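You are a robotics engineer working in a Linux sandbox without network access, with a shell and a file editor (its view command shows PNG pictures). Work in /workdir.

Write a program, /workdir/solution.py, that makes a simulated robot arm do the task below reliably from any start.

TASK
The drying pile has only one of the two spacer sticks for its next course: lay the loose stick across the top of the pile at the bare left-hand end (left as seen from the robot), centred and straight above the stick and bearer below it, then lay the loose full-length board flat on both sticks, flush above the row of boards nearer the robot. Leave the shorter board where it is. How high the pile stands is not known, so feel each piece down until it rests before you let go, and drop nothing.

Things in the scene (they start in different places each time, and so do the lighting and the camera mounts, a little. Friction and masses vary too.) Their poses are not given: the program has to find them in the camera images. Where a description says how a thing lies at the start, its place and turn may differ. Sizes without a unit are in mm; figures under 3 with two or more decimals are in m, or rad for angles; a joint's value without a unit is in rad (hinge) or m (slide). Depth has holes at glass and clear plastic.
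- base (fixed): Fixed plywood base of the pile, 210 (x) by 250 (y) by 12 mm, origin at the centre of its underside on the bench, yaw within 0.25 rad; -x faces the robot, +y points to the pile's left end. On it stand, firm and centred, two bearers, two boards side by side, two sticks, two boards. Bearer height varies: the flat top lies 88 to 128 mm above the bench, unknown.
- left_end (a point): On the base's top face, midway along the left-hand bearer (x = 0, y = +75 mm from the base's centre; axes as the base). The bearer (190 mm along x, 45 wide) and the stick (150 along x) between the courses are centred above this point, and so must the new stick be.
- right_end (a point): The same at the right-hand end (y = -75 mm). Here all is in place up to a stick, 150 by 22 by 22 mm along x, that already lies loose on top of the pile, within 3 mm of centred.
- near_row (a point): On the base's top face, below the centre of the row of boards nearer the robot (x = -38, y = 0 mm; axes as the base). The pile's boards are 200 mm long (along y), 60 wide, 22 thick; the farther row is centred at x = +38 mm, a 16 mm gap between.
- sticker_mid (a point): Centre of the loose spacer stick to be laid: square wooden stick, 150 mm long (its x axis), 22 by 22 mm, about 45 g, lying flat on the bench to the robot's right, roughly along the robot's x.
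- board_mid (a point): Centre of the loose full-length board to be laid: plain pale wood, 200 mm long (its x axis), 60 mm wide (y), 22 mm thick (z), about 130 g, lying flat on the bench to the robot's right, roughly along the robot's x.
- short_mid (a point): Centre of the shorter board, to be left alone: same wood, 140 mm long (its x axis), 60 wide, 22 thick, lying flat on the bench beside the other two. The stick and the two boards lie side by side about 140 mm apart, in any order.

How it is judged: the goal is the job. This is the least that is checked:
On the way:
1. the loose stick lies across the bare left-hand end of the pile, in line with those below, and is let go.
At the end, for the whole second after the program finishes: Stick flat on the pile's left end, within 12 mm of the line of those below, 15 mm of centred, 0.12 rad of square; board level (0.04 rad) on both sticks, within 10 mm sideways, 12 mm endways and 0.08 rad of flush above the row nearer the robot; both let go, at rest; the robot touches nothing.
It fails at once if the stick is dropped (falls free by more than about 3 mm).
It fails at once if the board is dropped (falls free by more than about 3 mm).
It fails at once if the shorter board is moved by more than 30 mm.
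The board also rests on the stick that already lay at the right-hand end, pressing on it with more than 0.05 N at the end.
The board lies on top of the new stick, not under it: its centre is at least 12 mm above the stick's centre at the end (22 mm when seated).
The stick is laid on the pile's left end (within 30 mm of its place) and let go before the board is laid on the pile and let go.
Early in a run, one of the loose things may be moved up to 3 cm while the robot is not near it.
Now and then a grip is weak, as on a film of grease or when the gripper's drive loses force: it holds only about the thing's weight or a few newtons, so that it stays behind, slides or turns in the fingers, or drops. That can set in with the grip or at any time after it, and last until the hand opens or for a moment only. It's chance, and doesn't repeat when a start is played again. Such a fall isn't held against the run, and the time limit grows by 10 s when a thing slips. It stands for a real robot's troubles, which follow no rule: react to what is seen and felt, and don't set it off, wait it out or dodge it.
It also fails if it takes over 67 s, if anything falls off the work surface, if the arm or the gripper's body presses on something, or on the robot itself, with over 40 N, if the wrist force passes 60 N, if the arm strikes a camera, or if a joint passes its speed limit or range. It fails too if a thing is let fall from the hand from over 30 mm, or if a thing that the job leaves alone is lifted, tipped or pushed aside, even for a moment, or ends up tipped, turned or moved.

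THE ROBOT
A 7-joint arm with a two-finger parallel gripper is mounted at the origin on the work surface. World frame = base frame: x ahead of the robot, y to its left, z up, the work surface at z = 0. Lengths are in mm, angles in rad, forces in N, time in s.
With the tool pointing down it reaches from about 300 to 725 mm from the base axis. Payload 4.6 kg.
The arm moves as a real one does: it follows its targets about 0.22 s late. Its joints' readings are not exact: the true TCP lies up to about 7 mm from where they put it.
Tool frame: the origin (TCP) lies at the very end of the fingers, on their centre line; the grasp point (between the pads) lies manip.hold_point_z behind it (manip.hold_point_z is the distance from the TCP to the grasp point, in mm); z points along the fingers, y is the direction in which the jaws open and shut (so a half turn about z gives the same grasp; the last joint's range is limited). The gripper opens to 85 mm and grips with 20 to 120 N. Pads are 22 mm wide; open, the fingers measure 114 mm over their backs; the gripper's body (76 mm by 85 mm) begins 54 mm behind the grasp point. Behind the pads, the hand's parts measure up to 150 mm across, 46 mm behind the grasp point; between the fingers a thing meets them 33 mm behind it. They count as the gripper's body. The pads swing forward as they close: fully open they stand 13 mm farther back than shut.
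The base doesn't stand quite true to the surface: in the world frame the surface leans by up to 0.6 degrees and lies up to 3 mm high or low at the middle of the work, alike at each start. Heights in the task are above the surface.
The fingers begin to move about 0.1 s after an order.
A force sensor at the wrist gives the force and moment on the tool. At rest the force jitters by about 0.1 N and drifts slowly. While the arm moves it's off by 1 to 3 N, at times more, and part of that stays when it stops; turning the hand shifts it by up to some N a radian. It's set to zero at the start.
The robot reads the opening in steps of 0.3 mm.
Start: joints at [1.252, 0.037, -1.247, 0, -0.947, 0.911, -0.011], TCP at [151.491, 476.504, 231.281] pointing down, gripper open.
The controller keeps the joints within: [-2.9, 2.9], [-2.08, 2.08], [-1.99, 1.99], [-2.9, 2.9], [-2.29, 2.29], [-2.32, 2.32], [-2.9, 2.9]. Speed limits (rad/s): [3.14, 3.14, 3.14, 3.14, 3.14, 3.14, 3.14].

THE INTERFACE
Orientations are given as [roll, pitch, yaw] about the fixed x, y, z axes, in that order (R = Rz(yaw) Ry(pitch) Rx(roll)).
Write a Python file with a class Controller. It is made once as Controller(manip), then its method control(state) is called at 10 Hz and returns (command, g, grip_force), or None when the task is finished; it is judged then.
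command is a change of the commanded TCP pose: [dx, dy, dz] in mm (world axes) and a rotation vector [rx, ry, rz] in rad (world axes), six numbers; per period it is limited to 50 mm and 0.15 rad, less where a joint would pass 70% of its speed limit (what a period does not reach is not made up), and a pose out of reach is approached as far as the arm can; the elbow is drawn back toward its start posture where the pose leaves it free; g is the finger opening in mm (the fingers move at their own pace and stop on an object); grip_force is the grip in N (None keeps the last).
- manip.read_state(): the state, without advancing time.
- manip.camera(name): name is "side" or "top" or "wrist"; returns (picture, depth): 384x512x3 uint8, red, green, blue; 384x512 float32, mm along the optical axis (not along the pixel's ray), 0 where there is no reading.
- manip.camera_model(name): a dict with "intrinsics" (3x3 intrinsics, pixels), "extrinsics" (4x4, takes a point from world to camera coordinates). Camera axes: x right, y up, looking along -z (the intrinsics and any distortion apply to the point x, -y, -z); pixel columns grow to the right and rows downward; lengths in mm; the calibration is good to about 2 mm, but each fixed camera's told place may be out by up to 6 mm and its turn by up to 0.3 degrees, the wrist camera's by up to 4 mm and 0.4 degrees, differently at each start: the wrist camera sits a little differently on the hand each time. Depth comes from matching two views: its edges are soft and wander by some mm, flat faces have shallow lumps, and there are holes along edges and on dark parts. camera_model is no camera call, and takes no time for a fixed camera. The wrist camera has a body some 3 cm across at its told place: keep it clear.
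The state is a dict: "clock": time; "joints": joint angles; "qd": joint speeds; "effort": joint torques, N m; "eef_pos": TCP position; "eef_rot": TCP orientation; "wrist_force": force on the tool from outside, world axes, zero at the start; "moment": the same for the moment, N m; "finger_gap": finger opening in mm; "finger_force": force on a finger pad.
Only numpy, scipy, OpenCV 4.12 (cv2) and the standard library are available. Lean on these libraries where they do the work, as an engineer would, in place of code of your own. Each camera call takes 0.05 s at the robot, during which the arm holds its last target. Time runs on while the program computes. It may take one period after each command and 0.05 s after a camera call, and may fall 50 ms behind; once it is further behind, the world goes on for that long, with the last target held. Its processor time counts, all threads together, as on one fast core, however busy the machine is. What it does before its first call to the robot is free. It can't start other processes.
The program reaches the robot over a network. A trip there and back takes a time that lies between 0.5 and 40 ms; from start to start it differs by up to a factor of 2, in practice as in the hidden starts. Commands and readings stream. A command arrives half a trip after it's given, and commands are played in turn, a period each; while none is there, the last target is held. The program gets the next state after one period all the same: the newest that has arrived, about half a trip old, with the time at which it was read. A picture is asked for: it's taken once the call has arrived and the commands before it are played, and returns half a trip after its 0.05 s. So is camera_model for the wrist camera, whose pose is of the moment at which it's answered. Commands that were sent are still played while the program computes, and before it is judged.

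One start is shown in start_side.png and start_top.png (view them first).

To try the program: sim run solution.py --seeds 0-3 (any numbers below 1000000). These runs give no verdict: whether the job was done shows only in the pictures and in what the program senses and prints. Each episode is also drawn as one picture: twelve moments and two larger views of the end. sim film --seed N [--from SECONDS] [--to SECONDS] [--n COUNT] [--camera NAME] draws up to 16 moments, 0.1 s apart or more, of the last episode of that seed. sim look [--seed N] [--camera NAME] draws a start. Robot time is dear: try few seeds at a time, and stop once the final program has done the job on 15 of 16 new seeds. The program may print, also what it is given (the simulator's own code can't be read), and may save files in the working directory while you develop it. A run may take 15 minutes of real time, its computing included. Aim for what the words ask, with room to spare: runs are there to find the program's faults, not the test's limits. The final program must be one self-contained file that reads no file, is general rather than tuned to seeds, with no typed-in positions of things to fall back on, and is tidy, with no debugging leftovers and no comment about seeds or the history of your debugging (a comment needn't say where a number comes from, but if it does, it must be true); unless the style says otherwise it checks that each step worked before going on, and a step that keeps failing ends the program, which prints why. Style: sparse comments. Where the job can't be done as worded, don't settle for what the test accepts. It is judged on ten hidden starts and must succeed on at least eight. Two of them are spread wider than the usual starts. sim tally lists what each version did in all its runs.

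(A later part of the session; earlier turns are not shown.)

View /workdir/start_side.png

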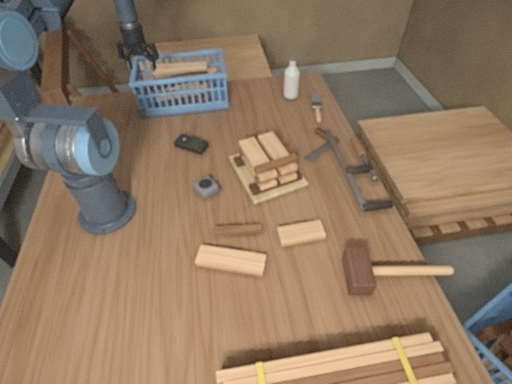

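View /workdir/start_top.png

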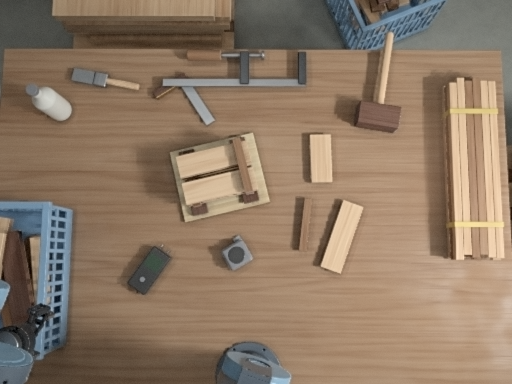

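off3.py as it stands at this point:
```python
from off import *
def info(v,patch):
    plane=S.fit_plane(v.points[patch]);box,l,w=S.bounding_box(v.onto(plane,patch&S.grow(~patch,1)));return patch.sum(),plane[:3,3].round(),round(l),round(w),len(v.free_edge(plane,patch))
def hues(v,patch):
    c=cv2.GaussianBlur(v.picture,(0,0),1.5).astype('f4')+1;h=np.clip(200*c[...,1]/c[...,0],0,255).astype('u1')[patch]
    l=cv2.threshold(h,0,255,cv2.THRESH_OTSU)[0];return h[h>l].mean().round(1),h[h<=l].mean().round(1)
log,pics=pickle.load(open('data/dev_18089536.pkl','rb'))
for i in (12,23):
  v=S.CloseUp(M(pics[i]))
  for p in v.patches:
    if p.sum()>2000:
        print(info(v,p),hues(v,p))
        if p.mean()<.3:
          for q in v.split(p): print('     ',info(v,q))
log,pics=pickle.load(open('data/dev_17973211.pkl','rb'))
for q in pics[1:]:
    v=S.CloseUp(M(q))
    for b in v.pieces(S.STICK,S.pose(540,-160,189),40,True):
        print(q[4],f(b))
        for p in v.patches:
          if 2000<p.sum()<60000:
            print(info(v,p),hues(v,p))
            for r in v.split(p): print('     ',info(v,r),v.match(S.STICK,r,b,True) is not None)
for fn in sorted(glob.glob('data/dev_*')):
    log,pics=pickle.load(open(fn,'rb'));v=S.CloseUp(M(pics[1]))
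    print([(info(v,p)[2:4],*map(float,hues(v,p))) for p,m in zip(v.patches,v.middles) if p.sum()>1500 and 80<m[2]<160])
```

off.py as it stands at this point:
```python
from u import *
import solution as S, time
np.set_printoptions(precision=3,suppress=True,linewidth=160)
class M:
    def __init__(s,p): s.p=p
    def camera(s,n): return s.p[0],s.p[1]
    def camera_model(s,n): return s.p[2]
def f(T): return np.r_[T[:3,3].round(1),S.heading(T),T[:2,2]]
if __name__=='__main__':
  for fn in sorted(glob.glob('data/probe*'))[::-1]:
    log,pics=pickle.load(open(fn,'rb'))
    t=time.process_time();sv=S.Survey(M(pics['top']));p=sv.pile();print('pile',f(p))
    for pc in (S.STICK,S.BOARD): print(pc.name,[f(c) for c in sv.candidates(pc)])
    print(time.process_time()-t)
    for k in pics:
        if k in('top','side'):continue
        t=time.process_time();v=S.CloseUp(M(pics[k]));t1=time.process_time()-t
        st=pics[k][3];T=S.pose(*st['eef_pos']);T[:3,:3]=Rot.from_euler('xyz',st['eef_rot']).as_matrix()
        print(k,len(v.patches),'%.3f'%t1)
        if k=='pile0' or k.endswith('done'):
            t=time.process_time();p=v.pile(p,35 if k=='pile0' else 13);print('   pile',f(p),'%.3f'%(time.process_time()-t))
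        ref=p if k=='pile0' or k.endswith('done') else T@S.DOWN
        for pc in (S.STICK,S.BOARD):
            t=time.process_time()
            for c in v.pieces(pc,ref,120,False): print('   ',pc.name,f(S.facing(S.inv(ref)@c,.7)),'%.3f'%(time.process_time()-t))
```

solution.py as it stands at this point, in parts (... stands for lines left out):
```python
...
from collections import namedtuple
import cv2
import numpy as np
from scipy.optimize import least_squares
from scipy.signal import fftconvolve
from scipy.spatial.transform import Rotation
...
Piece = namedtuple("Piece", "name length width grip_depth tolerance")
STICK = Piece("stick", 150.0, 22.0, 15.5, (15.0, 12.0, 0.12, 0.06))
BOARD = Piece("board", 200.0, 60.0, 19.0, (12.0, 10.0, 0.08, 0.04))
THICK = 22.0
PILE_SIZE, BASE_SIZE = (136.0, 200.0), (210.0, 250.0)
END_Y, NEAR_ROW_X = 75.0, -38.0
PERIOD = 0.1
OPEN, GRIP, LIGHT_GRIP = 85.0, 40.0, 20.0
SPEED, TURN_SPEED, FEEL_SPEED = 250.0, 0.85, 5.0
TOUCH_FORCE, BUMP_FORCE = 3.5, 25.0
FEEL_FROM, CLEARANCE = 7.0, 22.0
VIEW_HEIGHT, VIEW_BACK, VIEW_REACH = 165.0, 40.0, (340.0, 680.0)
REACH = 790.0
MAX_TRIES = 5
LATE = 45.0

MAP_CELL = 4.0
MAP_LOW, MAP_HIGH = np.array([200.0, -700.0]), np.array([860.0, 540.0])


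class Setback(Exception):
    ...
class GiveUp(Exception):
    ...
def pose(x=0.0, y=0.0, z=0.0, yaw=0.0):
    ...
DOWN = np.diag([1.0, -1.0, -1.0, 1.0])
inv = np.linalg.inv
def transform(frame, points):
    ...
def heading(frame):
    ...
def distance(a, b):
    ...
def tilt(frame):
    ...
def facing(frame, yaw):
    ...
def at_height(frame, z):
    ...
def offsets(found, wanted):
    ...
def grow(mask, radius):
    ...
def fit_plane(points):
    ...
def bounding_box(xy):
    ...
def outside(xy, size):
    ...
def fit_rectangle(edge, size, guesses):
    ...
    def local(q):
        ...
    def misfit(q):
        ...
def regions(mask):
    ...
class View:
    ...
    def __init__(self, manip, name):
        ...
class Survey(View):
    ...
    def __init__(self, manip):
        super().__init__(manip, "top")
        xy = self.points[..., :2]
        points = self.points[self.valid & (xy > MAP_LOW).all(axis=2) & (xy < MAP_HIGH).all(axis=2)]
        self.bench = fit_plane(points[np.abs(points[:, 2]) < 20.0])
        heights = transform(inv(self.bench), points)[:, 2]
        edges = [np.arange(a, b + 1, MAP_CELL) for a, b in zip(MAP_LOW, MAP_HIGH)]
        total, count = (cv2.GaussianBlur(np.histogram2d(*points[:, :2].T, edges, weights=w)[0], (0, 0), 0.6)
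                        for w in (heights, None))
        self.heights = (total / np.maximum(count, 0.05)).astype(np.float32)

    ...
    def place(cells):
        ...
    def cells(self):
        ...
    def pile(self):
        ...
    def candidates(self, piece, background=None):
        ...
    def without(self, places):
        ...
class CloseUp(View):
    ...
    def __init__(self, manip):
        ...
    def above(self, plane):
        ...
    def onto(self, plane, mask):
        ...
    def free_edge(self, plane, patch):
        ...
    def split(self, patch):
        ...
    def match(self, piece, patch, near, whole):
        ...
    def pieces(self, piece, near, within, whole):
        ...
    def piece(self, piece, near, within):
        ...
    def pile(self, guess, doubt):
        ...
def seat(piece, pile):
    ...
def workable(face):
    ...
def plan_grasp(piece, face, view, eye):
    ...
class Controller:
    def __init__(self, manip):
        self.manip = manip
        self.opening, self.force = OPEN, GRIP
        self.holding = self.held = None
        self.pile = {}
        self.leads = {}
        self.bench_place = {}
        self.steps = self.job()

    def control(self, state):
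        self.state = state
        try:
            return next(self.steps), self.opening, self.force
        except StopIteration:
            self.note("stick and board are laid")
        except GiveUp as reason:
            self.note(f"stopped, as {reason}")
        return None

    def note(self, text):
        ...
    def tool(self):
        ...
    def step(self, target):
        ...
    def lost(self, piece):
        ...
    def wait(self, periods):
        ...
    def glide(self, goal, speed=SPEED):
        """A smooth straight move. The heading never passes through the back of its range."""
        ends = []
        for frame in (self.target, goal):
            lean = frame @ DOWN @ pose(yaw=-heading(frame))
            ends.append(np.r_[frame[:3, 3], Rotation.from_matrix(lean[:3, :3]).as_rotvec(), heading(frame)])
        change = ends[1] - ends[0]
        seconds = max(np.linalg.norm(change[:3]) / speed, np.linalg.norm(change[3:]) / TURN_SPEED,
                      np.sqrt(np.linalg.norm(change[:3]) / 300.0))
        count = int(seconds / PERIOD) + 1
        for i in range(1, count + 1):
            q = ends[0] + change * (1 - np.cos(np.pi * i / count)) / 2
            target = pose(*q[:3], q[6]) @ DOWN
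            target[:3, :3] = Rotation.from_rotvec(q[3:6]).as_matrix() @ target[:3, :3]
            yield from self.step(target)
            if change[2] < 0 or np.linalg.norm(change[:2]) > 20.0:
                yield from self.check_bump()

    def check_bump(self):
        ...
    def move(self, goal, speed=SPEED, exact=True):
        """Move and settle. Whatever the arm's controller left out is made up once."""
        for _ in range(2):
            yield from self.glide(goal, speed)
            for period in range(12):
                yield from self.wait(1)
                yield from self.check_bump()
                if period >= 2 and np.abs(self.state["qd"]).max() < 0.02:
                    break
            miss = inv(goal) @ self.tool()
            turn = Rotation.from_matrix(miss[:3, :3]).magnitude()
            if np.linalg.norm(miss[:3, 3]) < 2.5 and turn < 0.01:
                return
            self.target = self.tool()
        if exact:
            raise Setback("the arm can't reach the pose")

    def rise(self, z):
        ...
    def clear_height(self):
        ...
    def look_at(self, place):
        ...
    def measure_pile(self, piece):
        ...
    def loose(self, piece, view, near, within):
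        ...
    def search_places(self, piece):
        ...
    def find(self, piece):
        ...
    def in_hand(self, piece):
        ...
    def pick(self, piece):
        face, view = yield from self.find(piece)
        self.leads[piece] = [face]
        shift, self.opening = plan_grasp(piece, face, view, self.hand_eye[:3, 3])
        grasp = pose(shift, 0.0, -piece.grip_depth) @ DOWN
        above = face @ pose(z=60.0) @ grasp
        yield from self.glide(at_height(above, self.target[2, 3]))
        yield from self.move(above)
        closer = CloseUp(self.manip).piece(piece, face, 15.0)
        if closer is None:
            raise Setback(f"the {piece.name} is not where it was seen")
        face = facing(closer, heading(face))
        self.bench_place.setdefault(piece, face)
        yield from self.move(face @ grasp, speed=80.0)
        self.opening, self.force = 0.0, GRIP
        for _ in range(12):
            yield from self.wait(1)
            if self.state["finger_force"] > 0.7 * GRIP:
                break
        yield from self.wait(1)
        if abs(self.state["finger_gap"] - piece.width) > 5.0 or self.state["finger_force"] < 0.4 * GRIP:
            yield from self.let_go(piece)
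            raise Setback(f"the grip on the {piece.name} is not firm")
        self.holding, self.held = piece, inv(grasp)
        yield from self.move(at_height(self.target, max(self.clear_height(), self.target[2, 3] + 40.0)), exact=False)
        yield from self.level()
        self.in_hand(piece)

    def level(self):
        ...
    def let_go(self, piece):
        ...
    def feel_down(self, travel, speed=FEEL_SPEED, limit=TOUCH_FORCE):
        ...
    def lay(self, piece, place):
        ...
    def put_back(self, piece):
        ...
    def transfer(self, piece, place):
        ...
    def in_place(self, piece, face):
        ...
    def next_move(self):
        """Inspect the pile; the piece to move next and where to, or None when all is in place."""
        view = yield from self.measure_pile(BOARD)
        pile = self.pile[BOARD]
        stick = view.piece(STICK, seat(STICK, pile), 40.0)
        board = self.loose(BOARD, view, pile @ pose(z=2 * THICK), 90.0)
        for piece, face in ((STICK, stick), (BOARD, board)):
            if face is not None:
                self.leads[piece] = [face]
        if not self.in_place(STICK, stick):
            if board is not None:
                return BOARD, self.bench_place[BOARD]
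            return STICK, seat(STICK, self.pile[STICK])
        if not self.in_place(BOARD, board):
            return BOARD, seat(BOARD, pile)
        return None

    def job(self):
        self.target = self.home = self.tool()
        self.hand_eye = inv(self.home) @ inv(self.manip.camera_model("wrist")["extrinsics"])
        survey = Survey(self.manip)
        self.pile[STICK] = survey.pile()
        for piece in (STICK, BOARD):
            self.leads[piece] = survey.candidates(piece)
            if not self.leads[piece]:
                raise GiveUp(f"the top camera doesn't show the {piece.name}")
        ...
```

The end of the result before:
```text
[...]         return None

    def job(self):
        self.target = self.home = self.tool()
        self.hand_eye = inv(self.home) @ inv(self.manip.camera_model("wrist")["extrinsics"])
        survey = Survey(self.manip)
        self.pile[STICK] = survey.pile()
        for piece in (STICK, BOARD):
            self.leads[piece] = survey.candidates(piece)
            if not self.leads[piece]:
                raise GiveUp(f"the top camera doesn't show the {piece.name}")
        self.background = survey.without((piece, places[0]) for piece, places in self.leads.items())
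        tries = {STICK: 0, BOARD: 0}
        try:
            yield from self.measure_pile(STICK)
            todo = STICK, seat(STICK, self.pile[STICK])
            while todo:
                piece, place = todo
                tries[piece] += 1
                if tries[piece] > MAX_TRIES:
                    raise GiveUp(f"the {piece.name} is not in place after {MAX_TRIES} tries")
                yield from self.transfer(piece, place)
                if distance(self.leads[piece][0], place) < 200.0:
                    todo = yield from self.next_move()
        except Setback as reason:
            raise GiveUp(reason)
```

```bash
cd /workdir; python3 - <<'E'
s=open('solution.py').read()
def rep(a,b):
    global s
    assert s.count(a)==1,(s.count(a),a)
    s=s.replace(a,b)
rep('''        if not self.in_place(BOARD, board):
            return BOARD, seat(BOARD, pile)
        return None
''','''        if not self.in_place(BOARD, board):
            x, y, z = transform(inv(seat(BOARD, pile)), view.points[view.valid]).T
            if np.sum((x < -20.0) & (x > -100.0) & (np.abs(y) < 30.0) & (np.abs(z) < THICK + 5.0)) < 200:
                raise GiveUp("there is no stick at the right-hand end to lay the board on")
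            return BOARD, seat(BOARD, pile)
        if view.piece(STICK, pile @ pose(0.0, -END_Y, THICK), 12.0) is None:
            self.note("the right-hand stick seems to have been knocked out of line")
        for piece, face in ((STICK, stick), (BOARD, board)):
            along, across, turn = offsets(face, seat(piece, pile))[:3]
            self.note(f"the {piece.name} lies {along:.1f} mm endways, {across:.1f} mm sideways "
                      f"and {turn:.3f} rad from its place")
        return None
''')
rep('self.note("stick and board are laid")','self.note("done")')
rep('''        """A smooth straight move. The heading never passes through the back of its range."""''','''        """A smooth straight move; true if it was watched for bumps, as all but lifts are."""''')
rep('''        count = int(seconds / PERIOD) + 1
''','''        count = int(seconds / PERIOD) + 1
        watched = change[2] < 0 or np.linalg.norm(change[:2]) > 20.0
''')
rep('''            if change[2] < 0 or np.linalg.norm(change[:2]) > 20.0:
                yield from self.check_bump()
''','''            if watched:
                yield from self.check_bump()
        return watched
''')
rep('''            yield from self.glide(goal, speed)
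''','''            watched = yield from self.glide(goal, speed)
''')
rep('''                yield from self.wait(1)
                yield from self.check_bump()
''','''                yield from self.wait(1)
                if watched:
                    yield from self.check_bump()
''')
rep('''        yield from self.move(at_height(self.target, max(self.clear_height(), self.target[2, 3] + 40.0)), exact=False)
''','''        lifted = max(self.clear_height(), self.target[2, 3] + 40.0)
        yield from self.move(at_height(self.target, lifted), exact=False)
''')
rep('''        self.bench = fit_plane(points[np.abs(points[:, 2]) < 20.0])
        heights = transform(inv(self.bench), points)[:, 2]''','''        bench = fit_plane(points[np.abs(points[:, 2]) < 20.0])
        heights = transform(inv(bench), points)[:, 2]''')
rep("LATE = 45.0","LATE = 45.0  # after this time a piece is only laid again if it is near the limits")
rep('''        self.leads = {}
''','''        self.leads = {}  # where to look for each piece, likeliest first
''')
rep('''        self.pile = {}
''','''        self.pile = {}  # as seen with the hand turned for each piece
''')
open('solution.py','w').write(s)
E
python3 - <<'E'
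from off import *
for fn in sorted(glob.glob('data/dev_*')):
    log,pics=pickle.load(open(fn,'rb'))
    sv=S.Survey(M(pics[0]));p=S.CloseUp(M(pics[1])).pile(sv.pile(),35);o=[]
    for q in pics[2:]:
        if q[3]!='wrist':continue
        cam=S.inv(p)@S.inv(q[2]['extrinsics'])
        if np.linalg.norm(cam[:3,3]-[18,35,308])>40: continue
        v=S.CloseUp(M(q))
        try: pp=v.pile(p,13)
        except S.Setback as e: o.append(str(e)); continue
        x,y,z=S.transform(S.inv(S.seat(S.BOARD,pp)),v.points[v.valid]).T
        o.append((int(np.sum((x<-20)&(x>-100)&(abs(y)<30)&(abs(z)<27))),v.piece(S.STICK,pp@S.pose(0,-75,22),12) is not None,round(S.distance(p,pp),1)))
    print(fn,[tuple(map(float,a)) if not isinstance(a,str) else a for a in o])
E
sim run solution.py --seeds 100-107
```

```text
data/dev_17726525.pkl [(1115.0, 1.0, 0.6), (4254.0, 1.0, 1.7)]
data/dev_17728432.pkl [(1065.0, 1.0, 4.0), (4176.0, 1.0, 2.3)]
data/dev_17734140.pkl [(1073.0, 1.0, 2.3), (4354.0, 1.0, 0.9)]
data/dev_17734360.pkl [(1084.0, 1.0, 3.7), (4228.0, 1.0, 5.1)]
data/dev_17913336.pkl [(1089.0, 1.0, 1.2), (1066.0, 1.0, 0.9), (4278.0, 1.0, 2.6)]
data/dev_17973211.pkl [(1105.0, 1.0, 5.8), (4197.0, 1.0, 5.6)]
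data/dev_18089536.pkl [(1069.0, 1.0, 1.9), (3065.0, 1.0, 2.1), (2965.0, 1.0, 1.1), (2957.0, 1.0, 2.1), (2951.0, 1.0, 1.8), (2934.0, 1.0, 1.7), (4251.0, 1.0, 1.2)]
data/dev_18189006.pkl [(1087.0, 1.0, 2.3), (4216.0, 1.0, 2.9)]
data/dev_18287691.pkl [(1064.0, 1.0, 0.4), (4234.0, 1.0, 1.7)]
data/dev_18677106.pkl [(1069.0, 1.0, 4.1), (1154.0, 0.0, 4.7)]
data/dev_18743118.pkl [(1058.0, 1.0, 3.4), (1190.0, 1.0, 4.4), (1066.0, 1.0, 3.1), (4278.0, 1.0, 4.3)]
data/dev_18836912.pkl [(1064.0, 1.0, 5.5), (1075.0, 1.0, 5.5), (4249.0, 1.0, 4.1)]
data/dev_18922175.pkl [(1100.0, 1.0, 2.9), (3975.0, 1.0, 4.5), (4479.0, 1.0, 4.3)]
data/dev_19243248.pkl [(1078.0, 1.0, 4.3), (2048.0, 0.0, 4.4), (4188.0, 0.0, 5.1)]
data/dev_19364047.pkl [(1081.0, 1.0, 3.9), (3076.0, 1.0, 4.2), (4115.0, 1.0, 3.4)]
data/dev_19514410.pkl [(1181.0, 0.0, 0.9), (1171.0, 0.0, 0.9), (4347.0, 0.0, 0.7)]
seed 100: ran (34.03 s, 0.43 s of it while the program computed)
  peaks (forces smoothed over 0.04 s; joint_speed as a share of its limit): {'wrist_N': 23.26, 'joint_speed': 0.44}
  printed:
    32.6 s: the stick lies 2.1 mm endways, 0.4 mm sideways and 0.007 rad from its place.
    32.6 s: the board lies 0.2 mm endways, 4.6 mm sideways and 0.008 rad from its place.
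    32.6 s: done.
seed 101: ran (36.2 s, 0.32 s of it while the program computed)
  peaks (forces smoothed over 0.04 s; joint_speed as a share of its limit): {'wrist_N': 18.95, 'joint_speed': 0.44}
  printed:
    34.8 s: the stick lies 1.0 mm endways, 1.1 mm sideways and 0.001 rad from its place.
    34.8 s: the board lies 0.3 mm endways, 2.8 mm sideways and 0.002 rad from its place.
    34.8 s: done.
seed 102: ran (34.16 s, 0.23 s of it while the program computed)
  peaks (forces smoothed over 0.04 s; joint_speed as a share of its limit): {'wrist_N': 17.41, 'joint_speed': 0.45}
  printed:
    32.7 s: the stick lies 2.2 mm endways, 0.9 mm sideways and 0.009 rad from its place.
    32.7 s: the board lies 0.9 mm endways, 3.7 mm sideways and 0.010 rad from its place.
    32.7 s: done.
seed 103: ran (38.06 s, 0.46 s of it while the program computed)
  peaks (forces smoothed over 0.04 s; joint_speed as a share of its limit): {'wrist_N': 17.01, 'joint_speed': 0.45}
  printed:
    36.6 s: the stick lies 2.6 mm endways, 0.5 mm sideways and 0.007 rad from its place.
    36.6 s: the board lies 0.6 mm endways, 2.9 mm sideways and 0.019 rad from its place.
    36.6 s: done.
seed 104: ran (34.0 s, 0.47 s of it while the program computed)
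  peaks (forces smoothed over 0.04 s; joint_speed as a share of its limit): {'wrist_N': 19.68, 'joint_speed': 0.45}
  printed:
    32.6 s: the stick lies 2.7 mm endways, 0.1 mm sideways and 0.024 rad from its place.
    32.6 s: the board lies 0.4 mm endways, 3.3 mm sideways and 0.005 rad from its place.
    32.6 s: done.
seed 105: ran (35.76 s, 0.42 s of it while the program computed)
  peaks (forces smoothed over 0.04 s; joint_speed as a share of its limit): {'wrist_N': 17.95, 'joint_speed': 0.45}
  printed:
    34.3 s: the stick lies 1.1 mm endways, 1.0 mm sideways and 0.010 rad from its place.
    34.3 s: the board lies 1.1 mm endways, 1.4 mm sideways and 0.003 rad from its place.
    34.3 s: done.
seed 106: ran (35.58 s, 0.33 s of it while the program computed)
  peaks (forces smoothed over 0.04 s; joint_speed as a share of its limit): {'wrist_N': 24.3, 'joint_speed': 0.46}
  printed:
    34.1 s: the stick lies 1.1 mm endways, 0.1 mm sideways and 0.002 rad from its place.
    34.1 s: the board lies 0.3 mm endways, 2.2 mm sideways and 0.023 rad from its place.
    34.1 s: done.
seed 107: ran (9.3 s, 0.33 s of it while the program computed)
  peaks (forces smoothed over 0.04 s; joint_speed as a share of its limit): {'wrist_N': 0.6, 'joint_speed': 0.24}
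  printed:
    5.5 s: there is no room to grip the stick.
    6.4 s: there is no room to grip the stick.
    6.9 s: there is no room to grip the stick.
    7.5 s: there is no room to grip the stick.
    7.9 s: there is no room to grip the stick.
    7.9 s: stopped, as the stick is not in place after 5 tries.
seed 100 drawn, picture: /workdir/pics/film_29_100.png
seed 101 drawn, picture: /workdir/pics/film_29_101.png
seed 102 drawn, picture: /workdir/pics/film_29_102.png
seed 103 drawn, picture: /workdir/pics/film_29_103.png
seed 104 drawn, picture: /workdir/pics/film_29_104.png
seed 105 drawn, picture: /workdir/pics/film_29_105.png
seed 106 drawn, picture: /workdir/pics/film_29_106.png
seed 107 drawn, picture: /workdir/pics/film_29_107.png
8 run
```

View /workdir/pics/film_29_107.png

```bash
cd /workdir; cat solution.py tail.txt > dev.py; sim run dev.py --seeds 107 | tail -4
```

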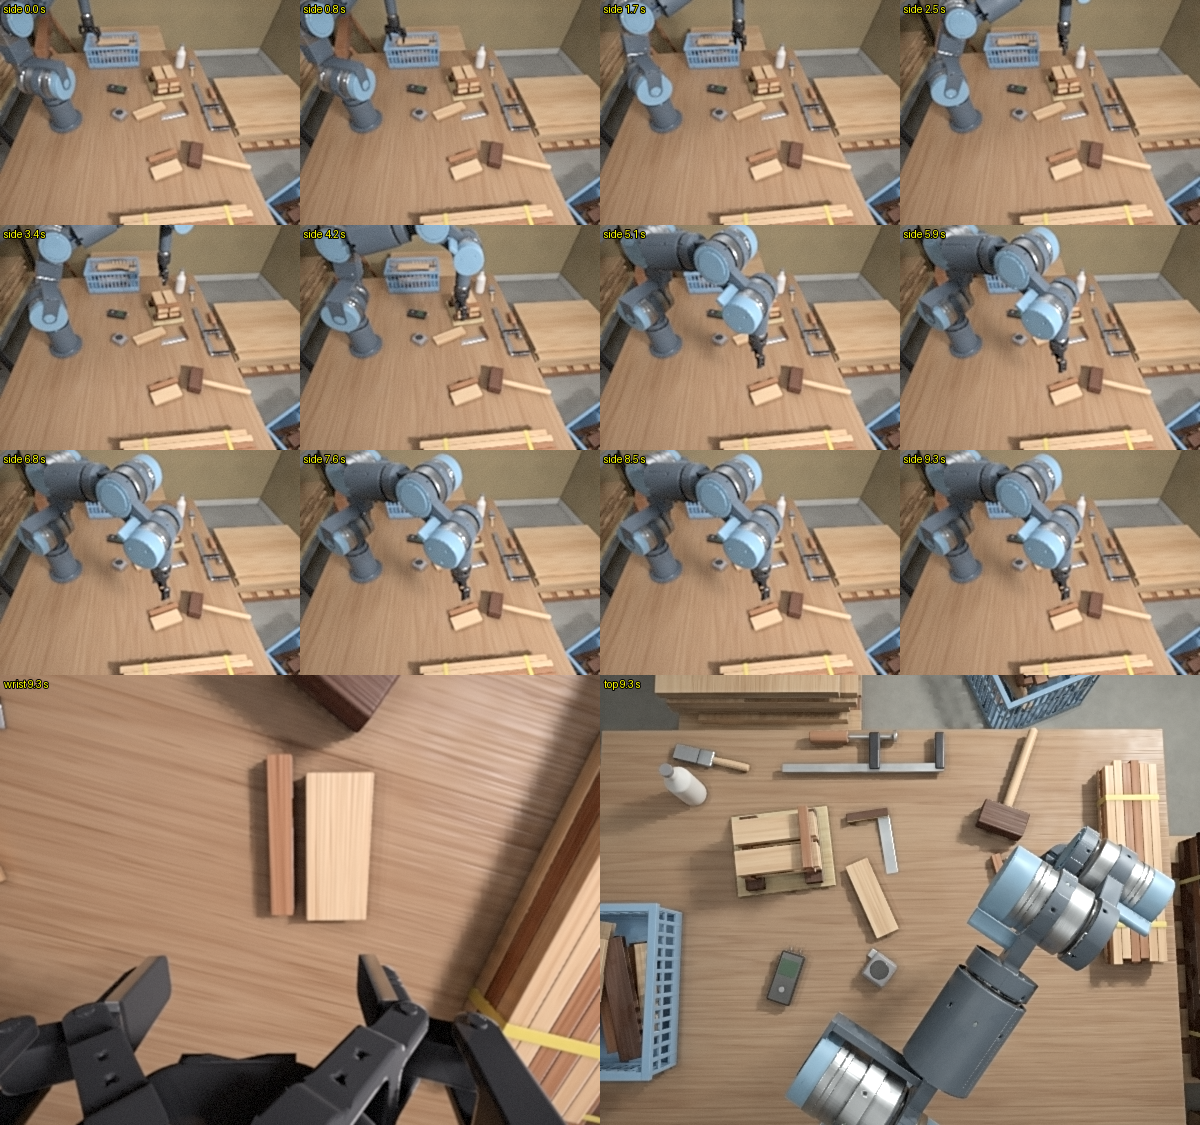

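```text
    8.0 s: stopped, as the stick is not in place after 5 tries.
    /workdir/data/dev_19857671.pkl pile [625.8   255.6   105.4     0.126] j [1.3 0.5 1.3 0.  1.  1.3 0.9]
seed 107 drawn, picture: /workdir/pics/film_30_107.png
1 run
```

```bash
cd /workdir; for s in $(seq 200 247); do sim look --seed $s --camera top; done | awk '{print $2}' > /tmp/l; python3 - <<'E'
from off import *
ims=[cv2.imread(l.strip())[90:310,200:460] for l in open('/tmp/l')]
ims=[cv2.putText(i.copy(),str(200+k),(3,215),0,.5,(0,255,255),1) for k,i in enumerate(ims)]
cv2.imwrite('data/m.png',np.vstack([np.hstack(ims[i:i+8]) for i in range(0,48,8)]))
log,pics=pickle.load(open('data/dev_19514410.pkl','rb'))
st=log[0][0];T=S.pose(*st['eef_pos']);T[:3,:3]=Rot.from_euler('xyz',st['eef_rot']).as_matrix()
out=[]
_,pp=pickle.load(open(sorted(glob.glob('data/probe*'))[0],'rb'))
q=pp['pile0'];st=q[3];T=S.pose(*st['eef_pos']);T[:3,:3]=Rot.from_euler('xyz',st['eef_rot']).as_matrix();he=S.inv(T)@S.inv(q[2]['extrinsics']);np.save('data/he.npy',he)
for q in pics[1:5]:
    v=S.CloseUp(M(q));P=S.transform(he@S.inv(v.camera),v.points[v.valid]);P=P[(abs(P[:,0])<14)&(P[:,2]>-90)&(P[:,2]<10)]
    im=np.zeros((500,800,3),'u1')
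    for g in range(0,800,50): im[:,g]=60
    for g in range(0,500,50): im[g]=60
    u=(P[:,1]*5+400).astype(int).clip(0,799);w=((P[:,2]+90)*5).astype(int).clip(0,499);im[w,u]=col(P[:,0][None],-14,14)[0];out.append(im)
cv2.imwrite('data/m1.png',np.vstack([np.hstack(out[:2]),np.hstack(out[2:])]))
E
```

View /workdir/data/m.png

View /workdir/data/m1.png

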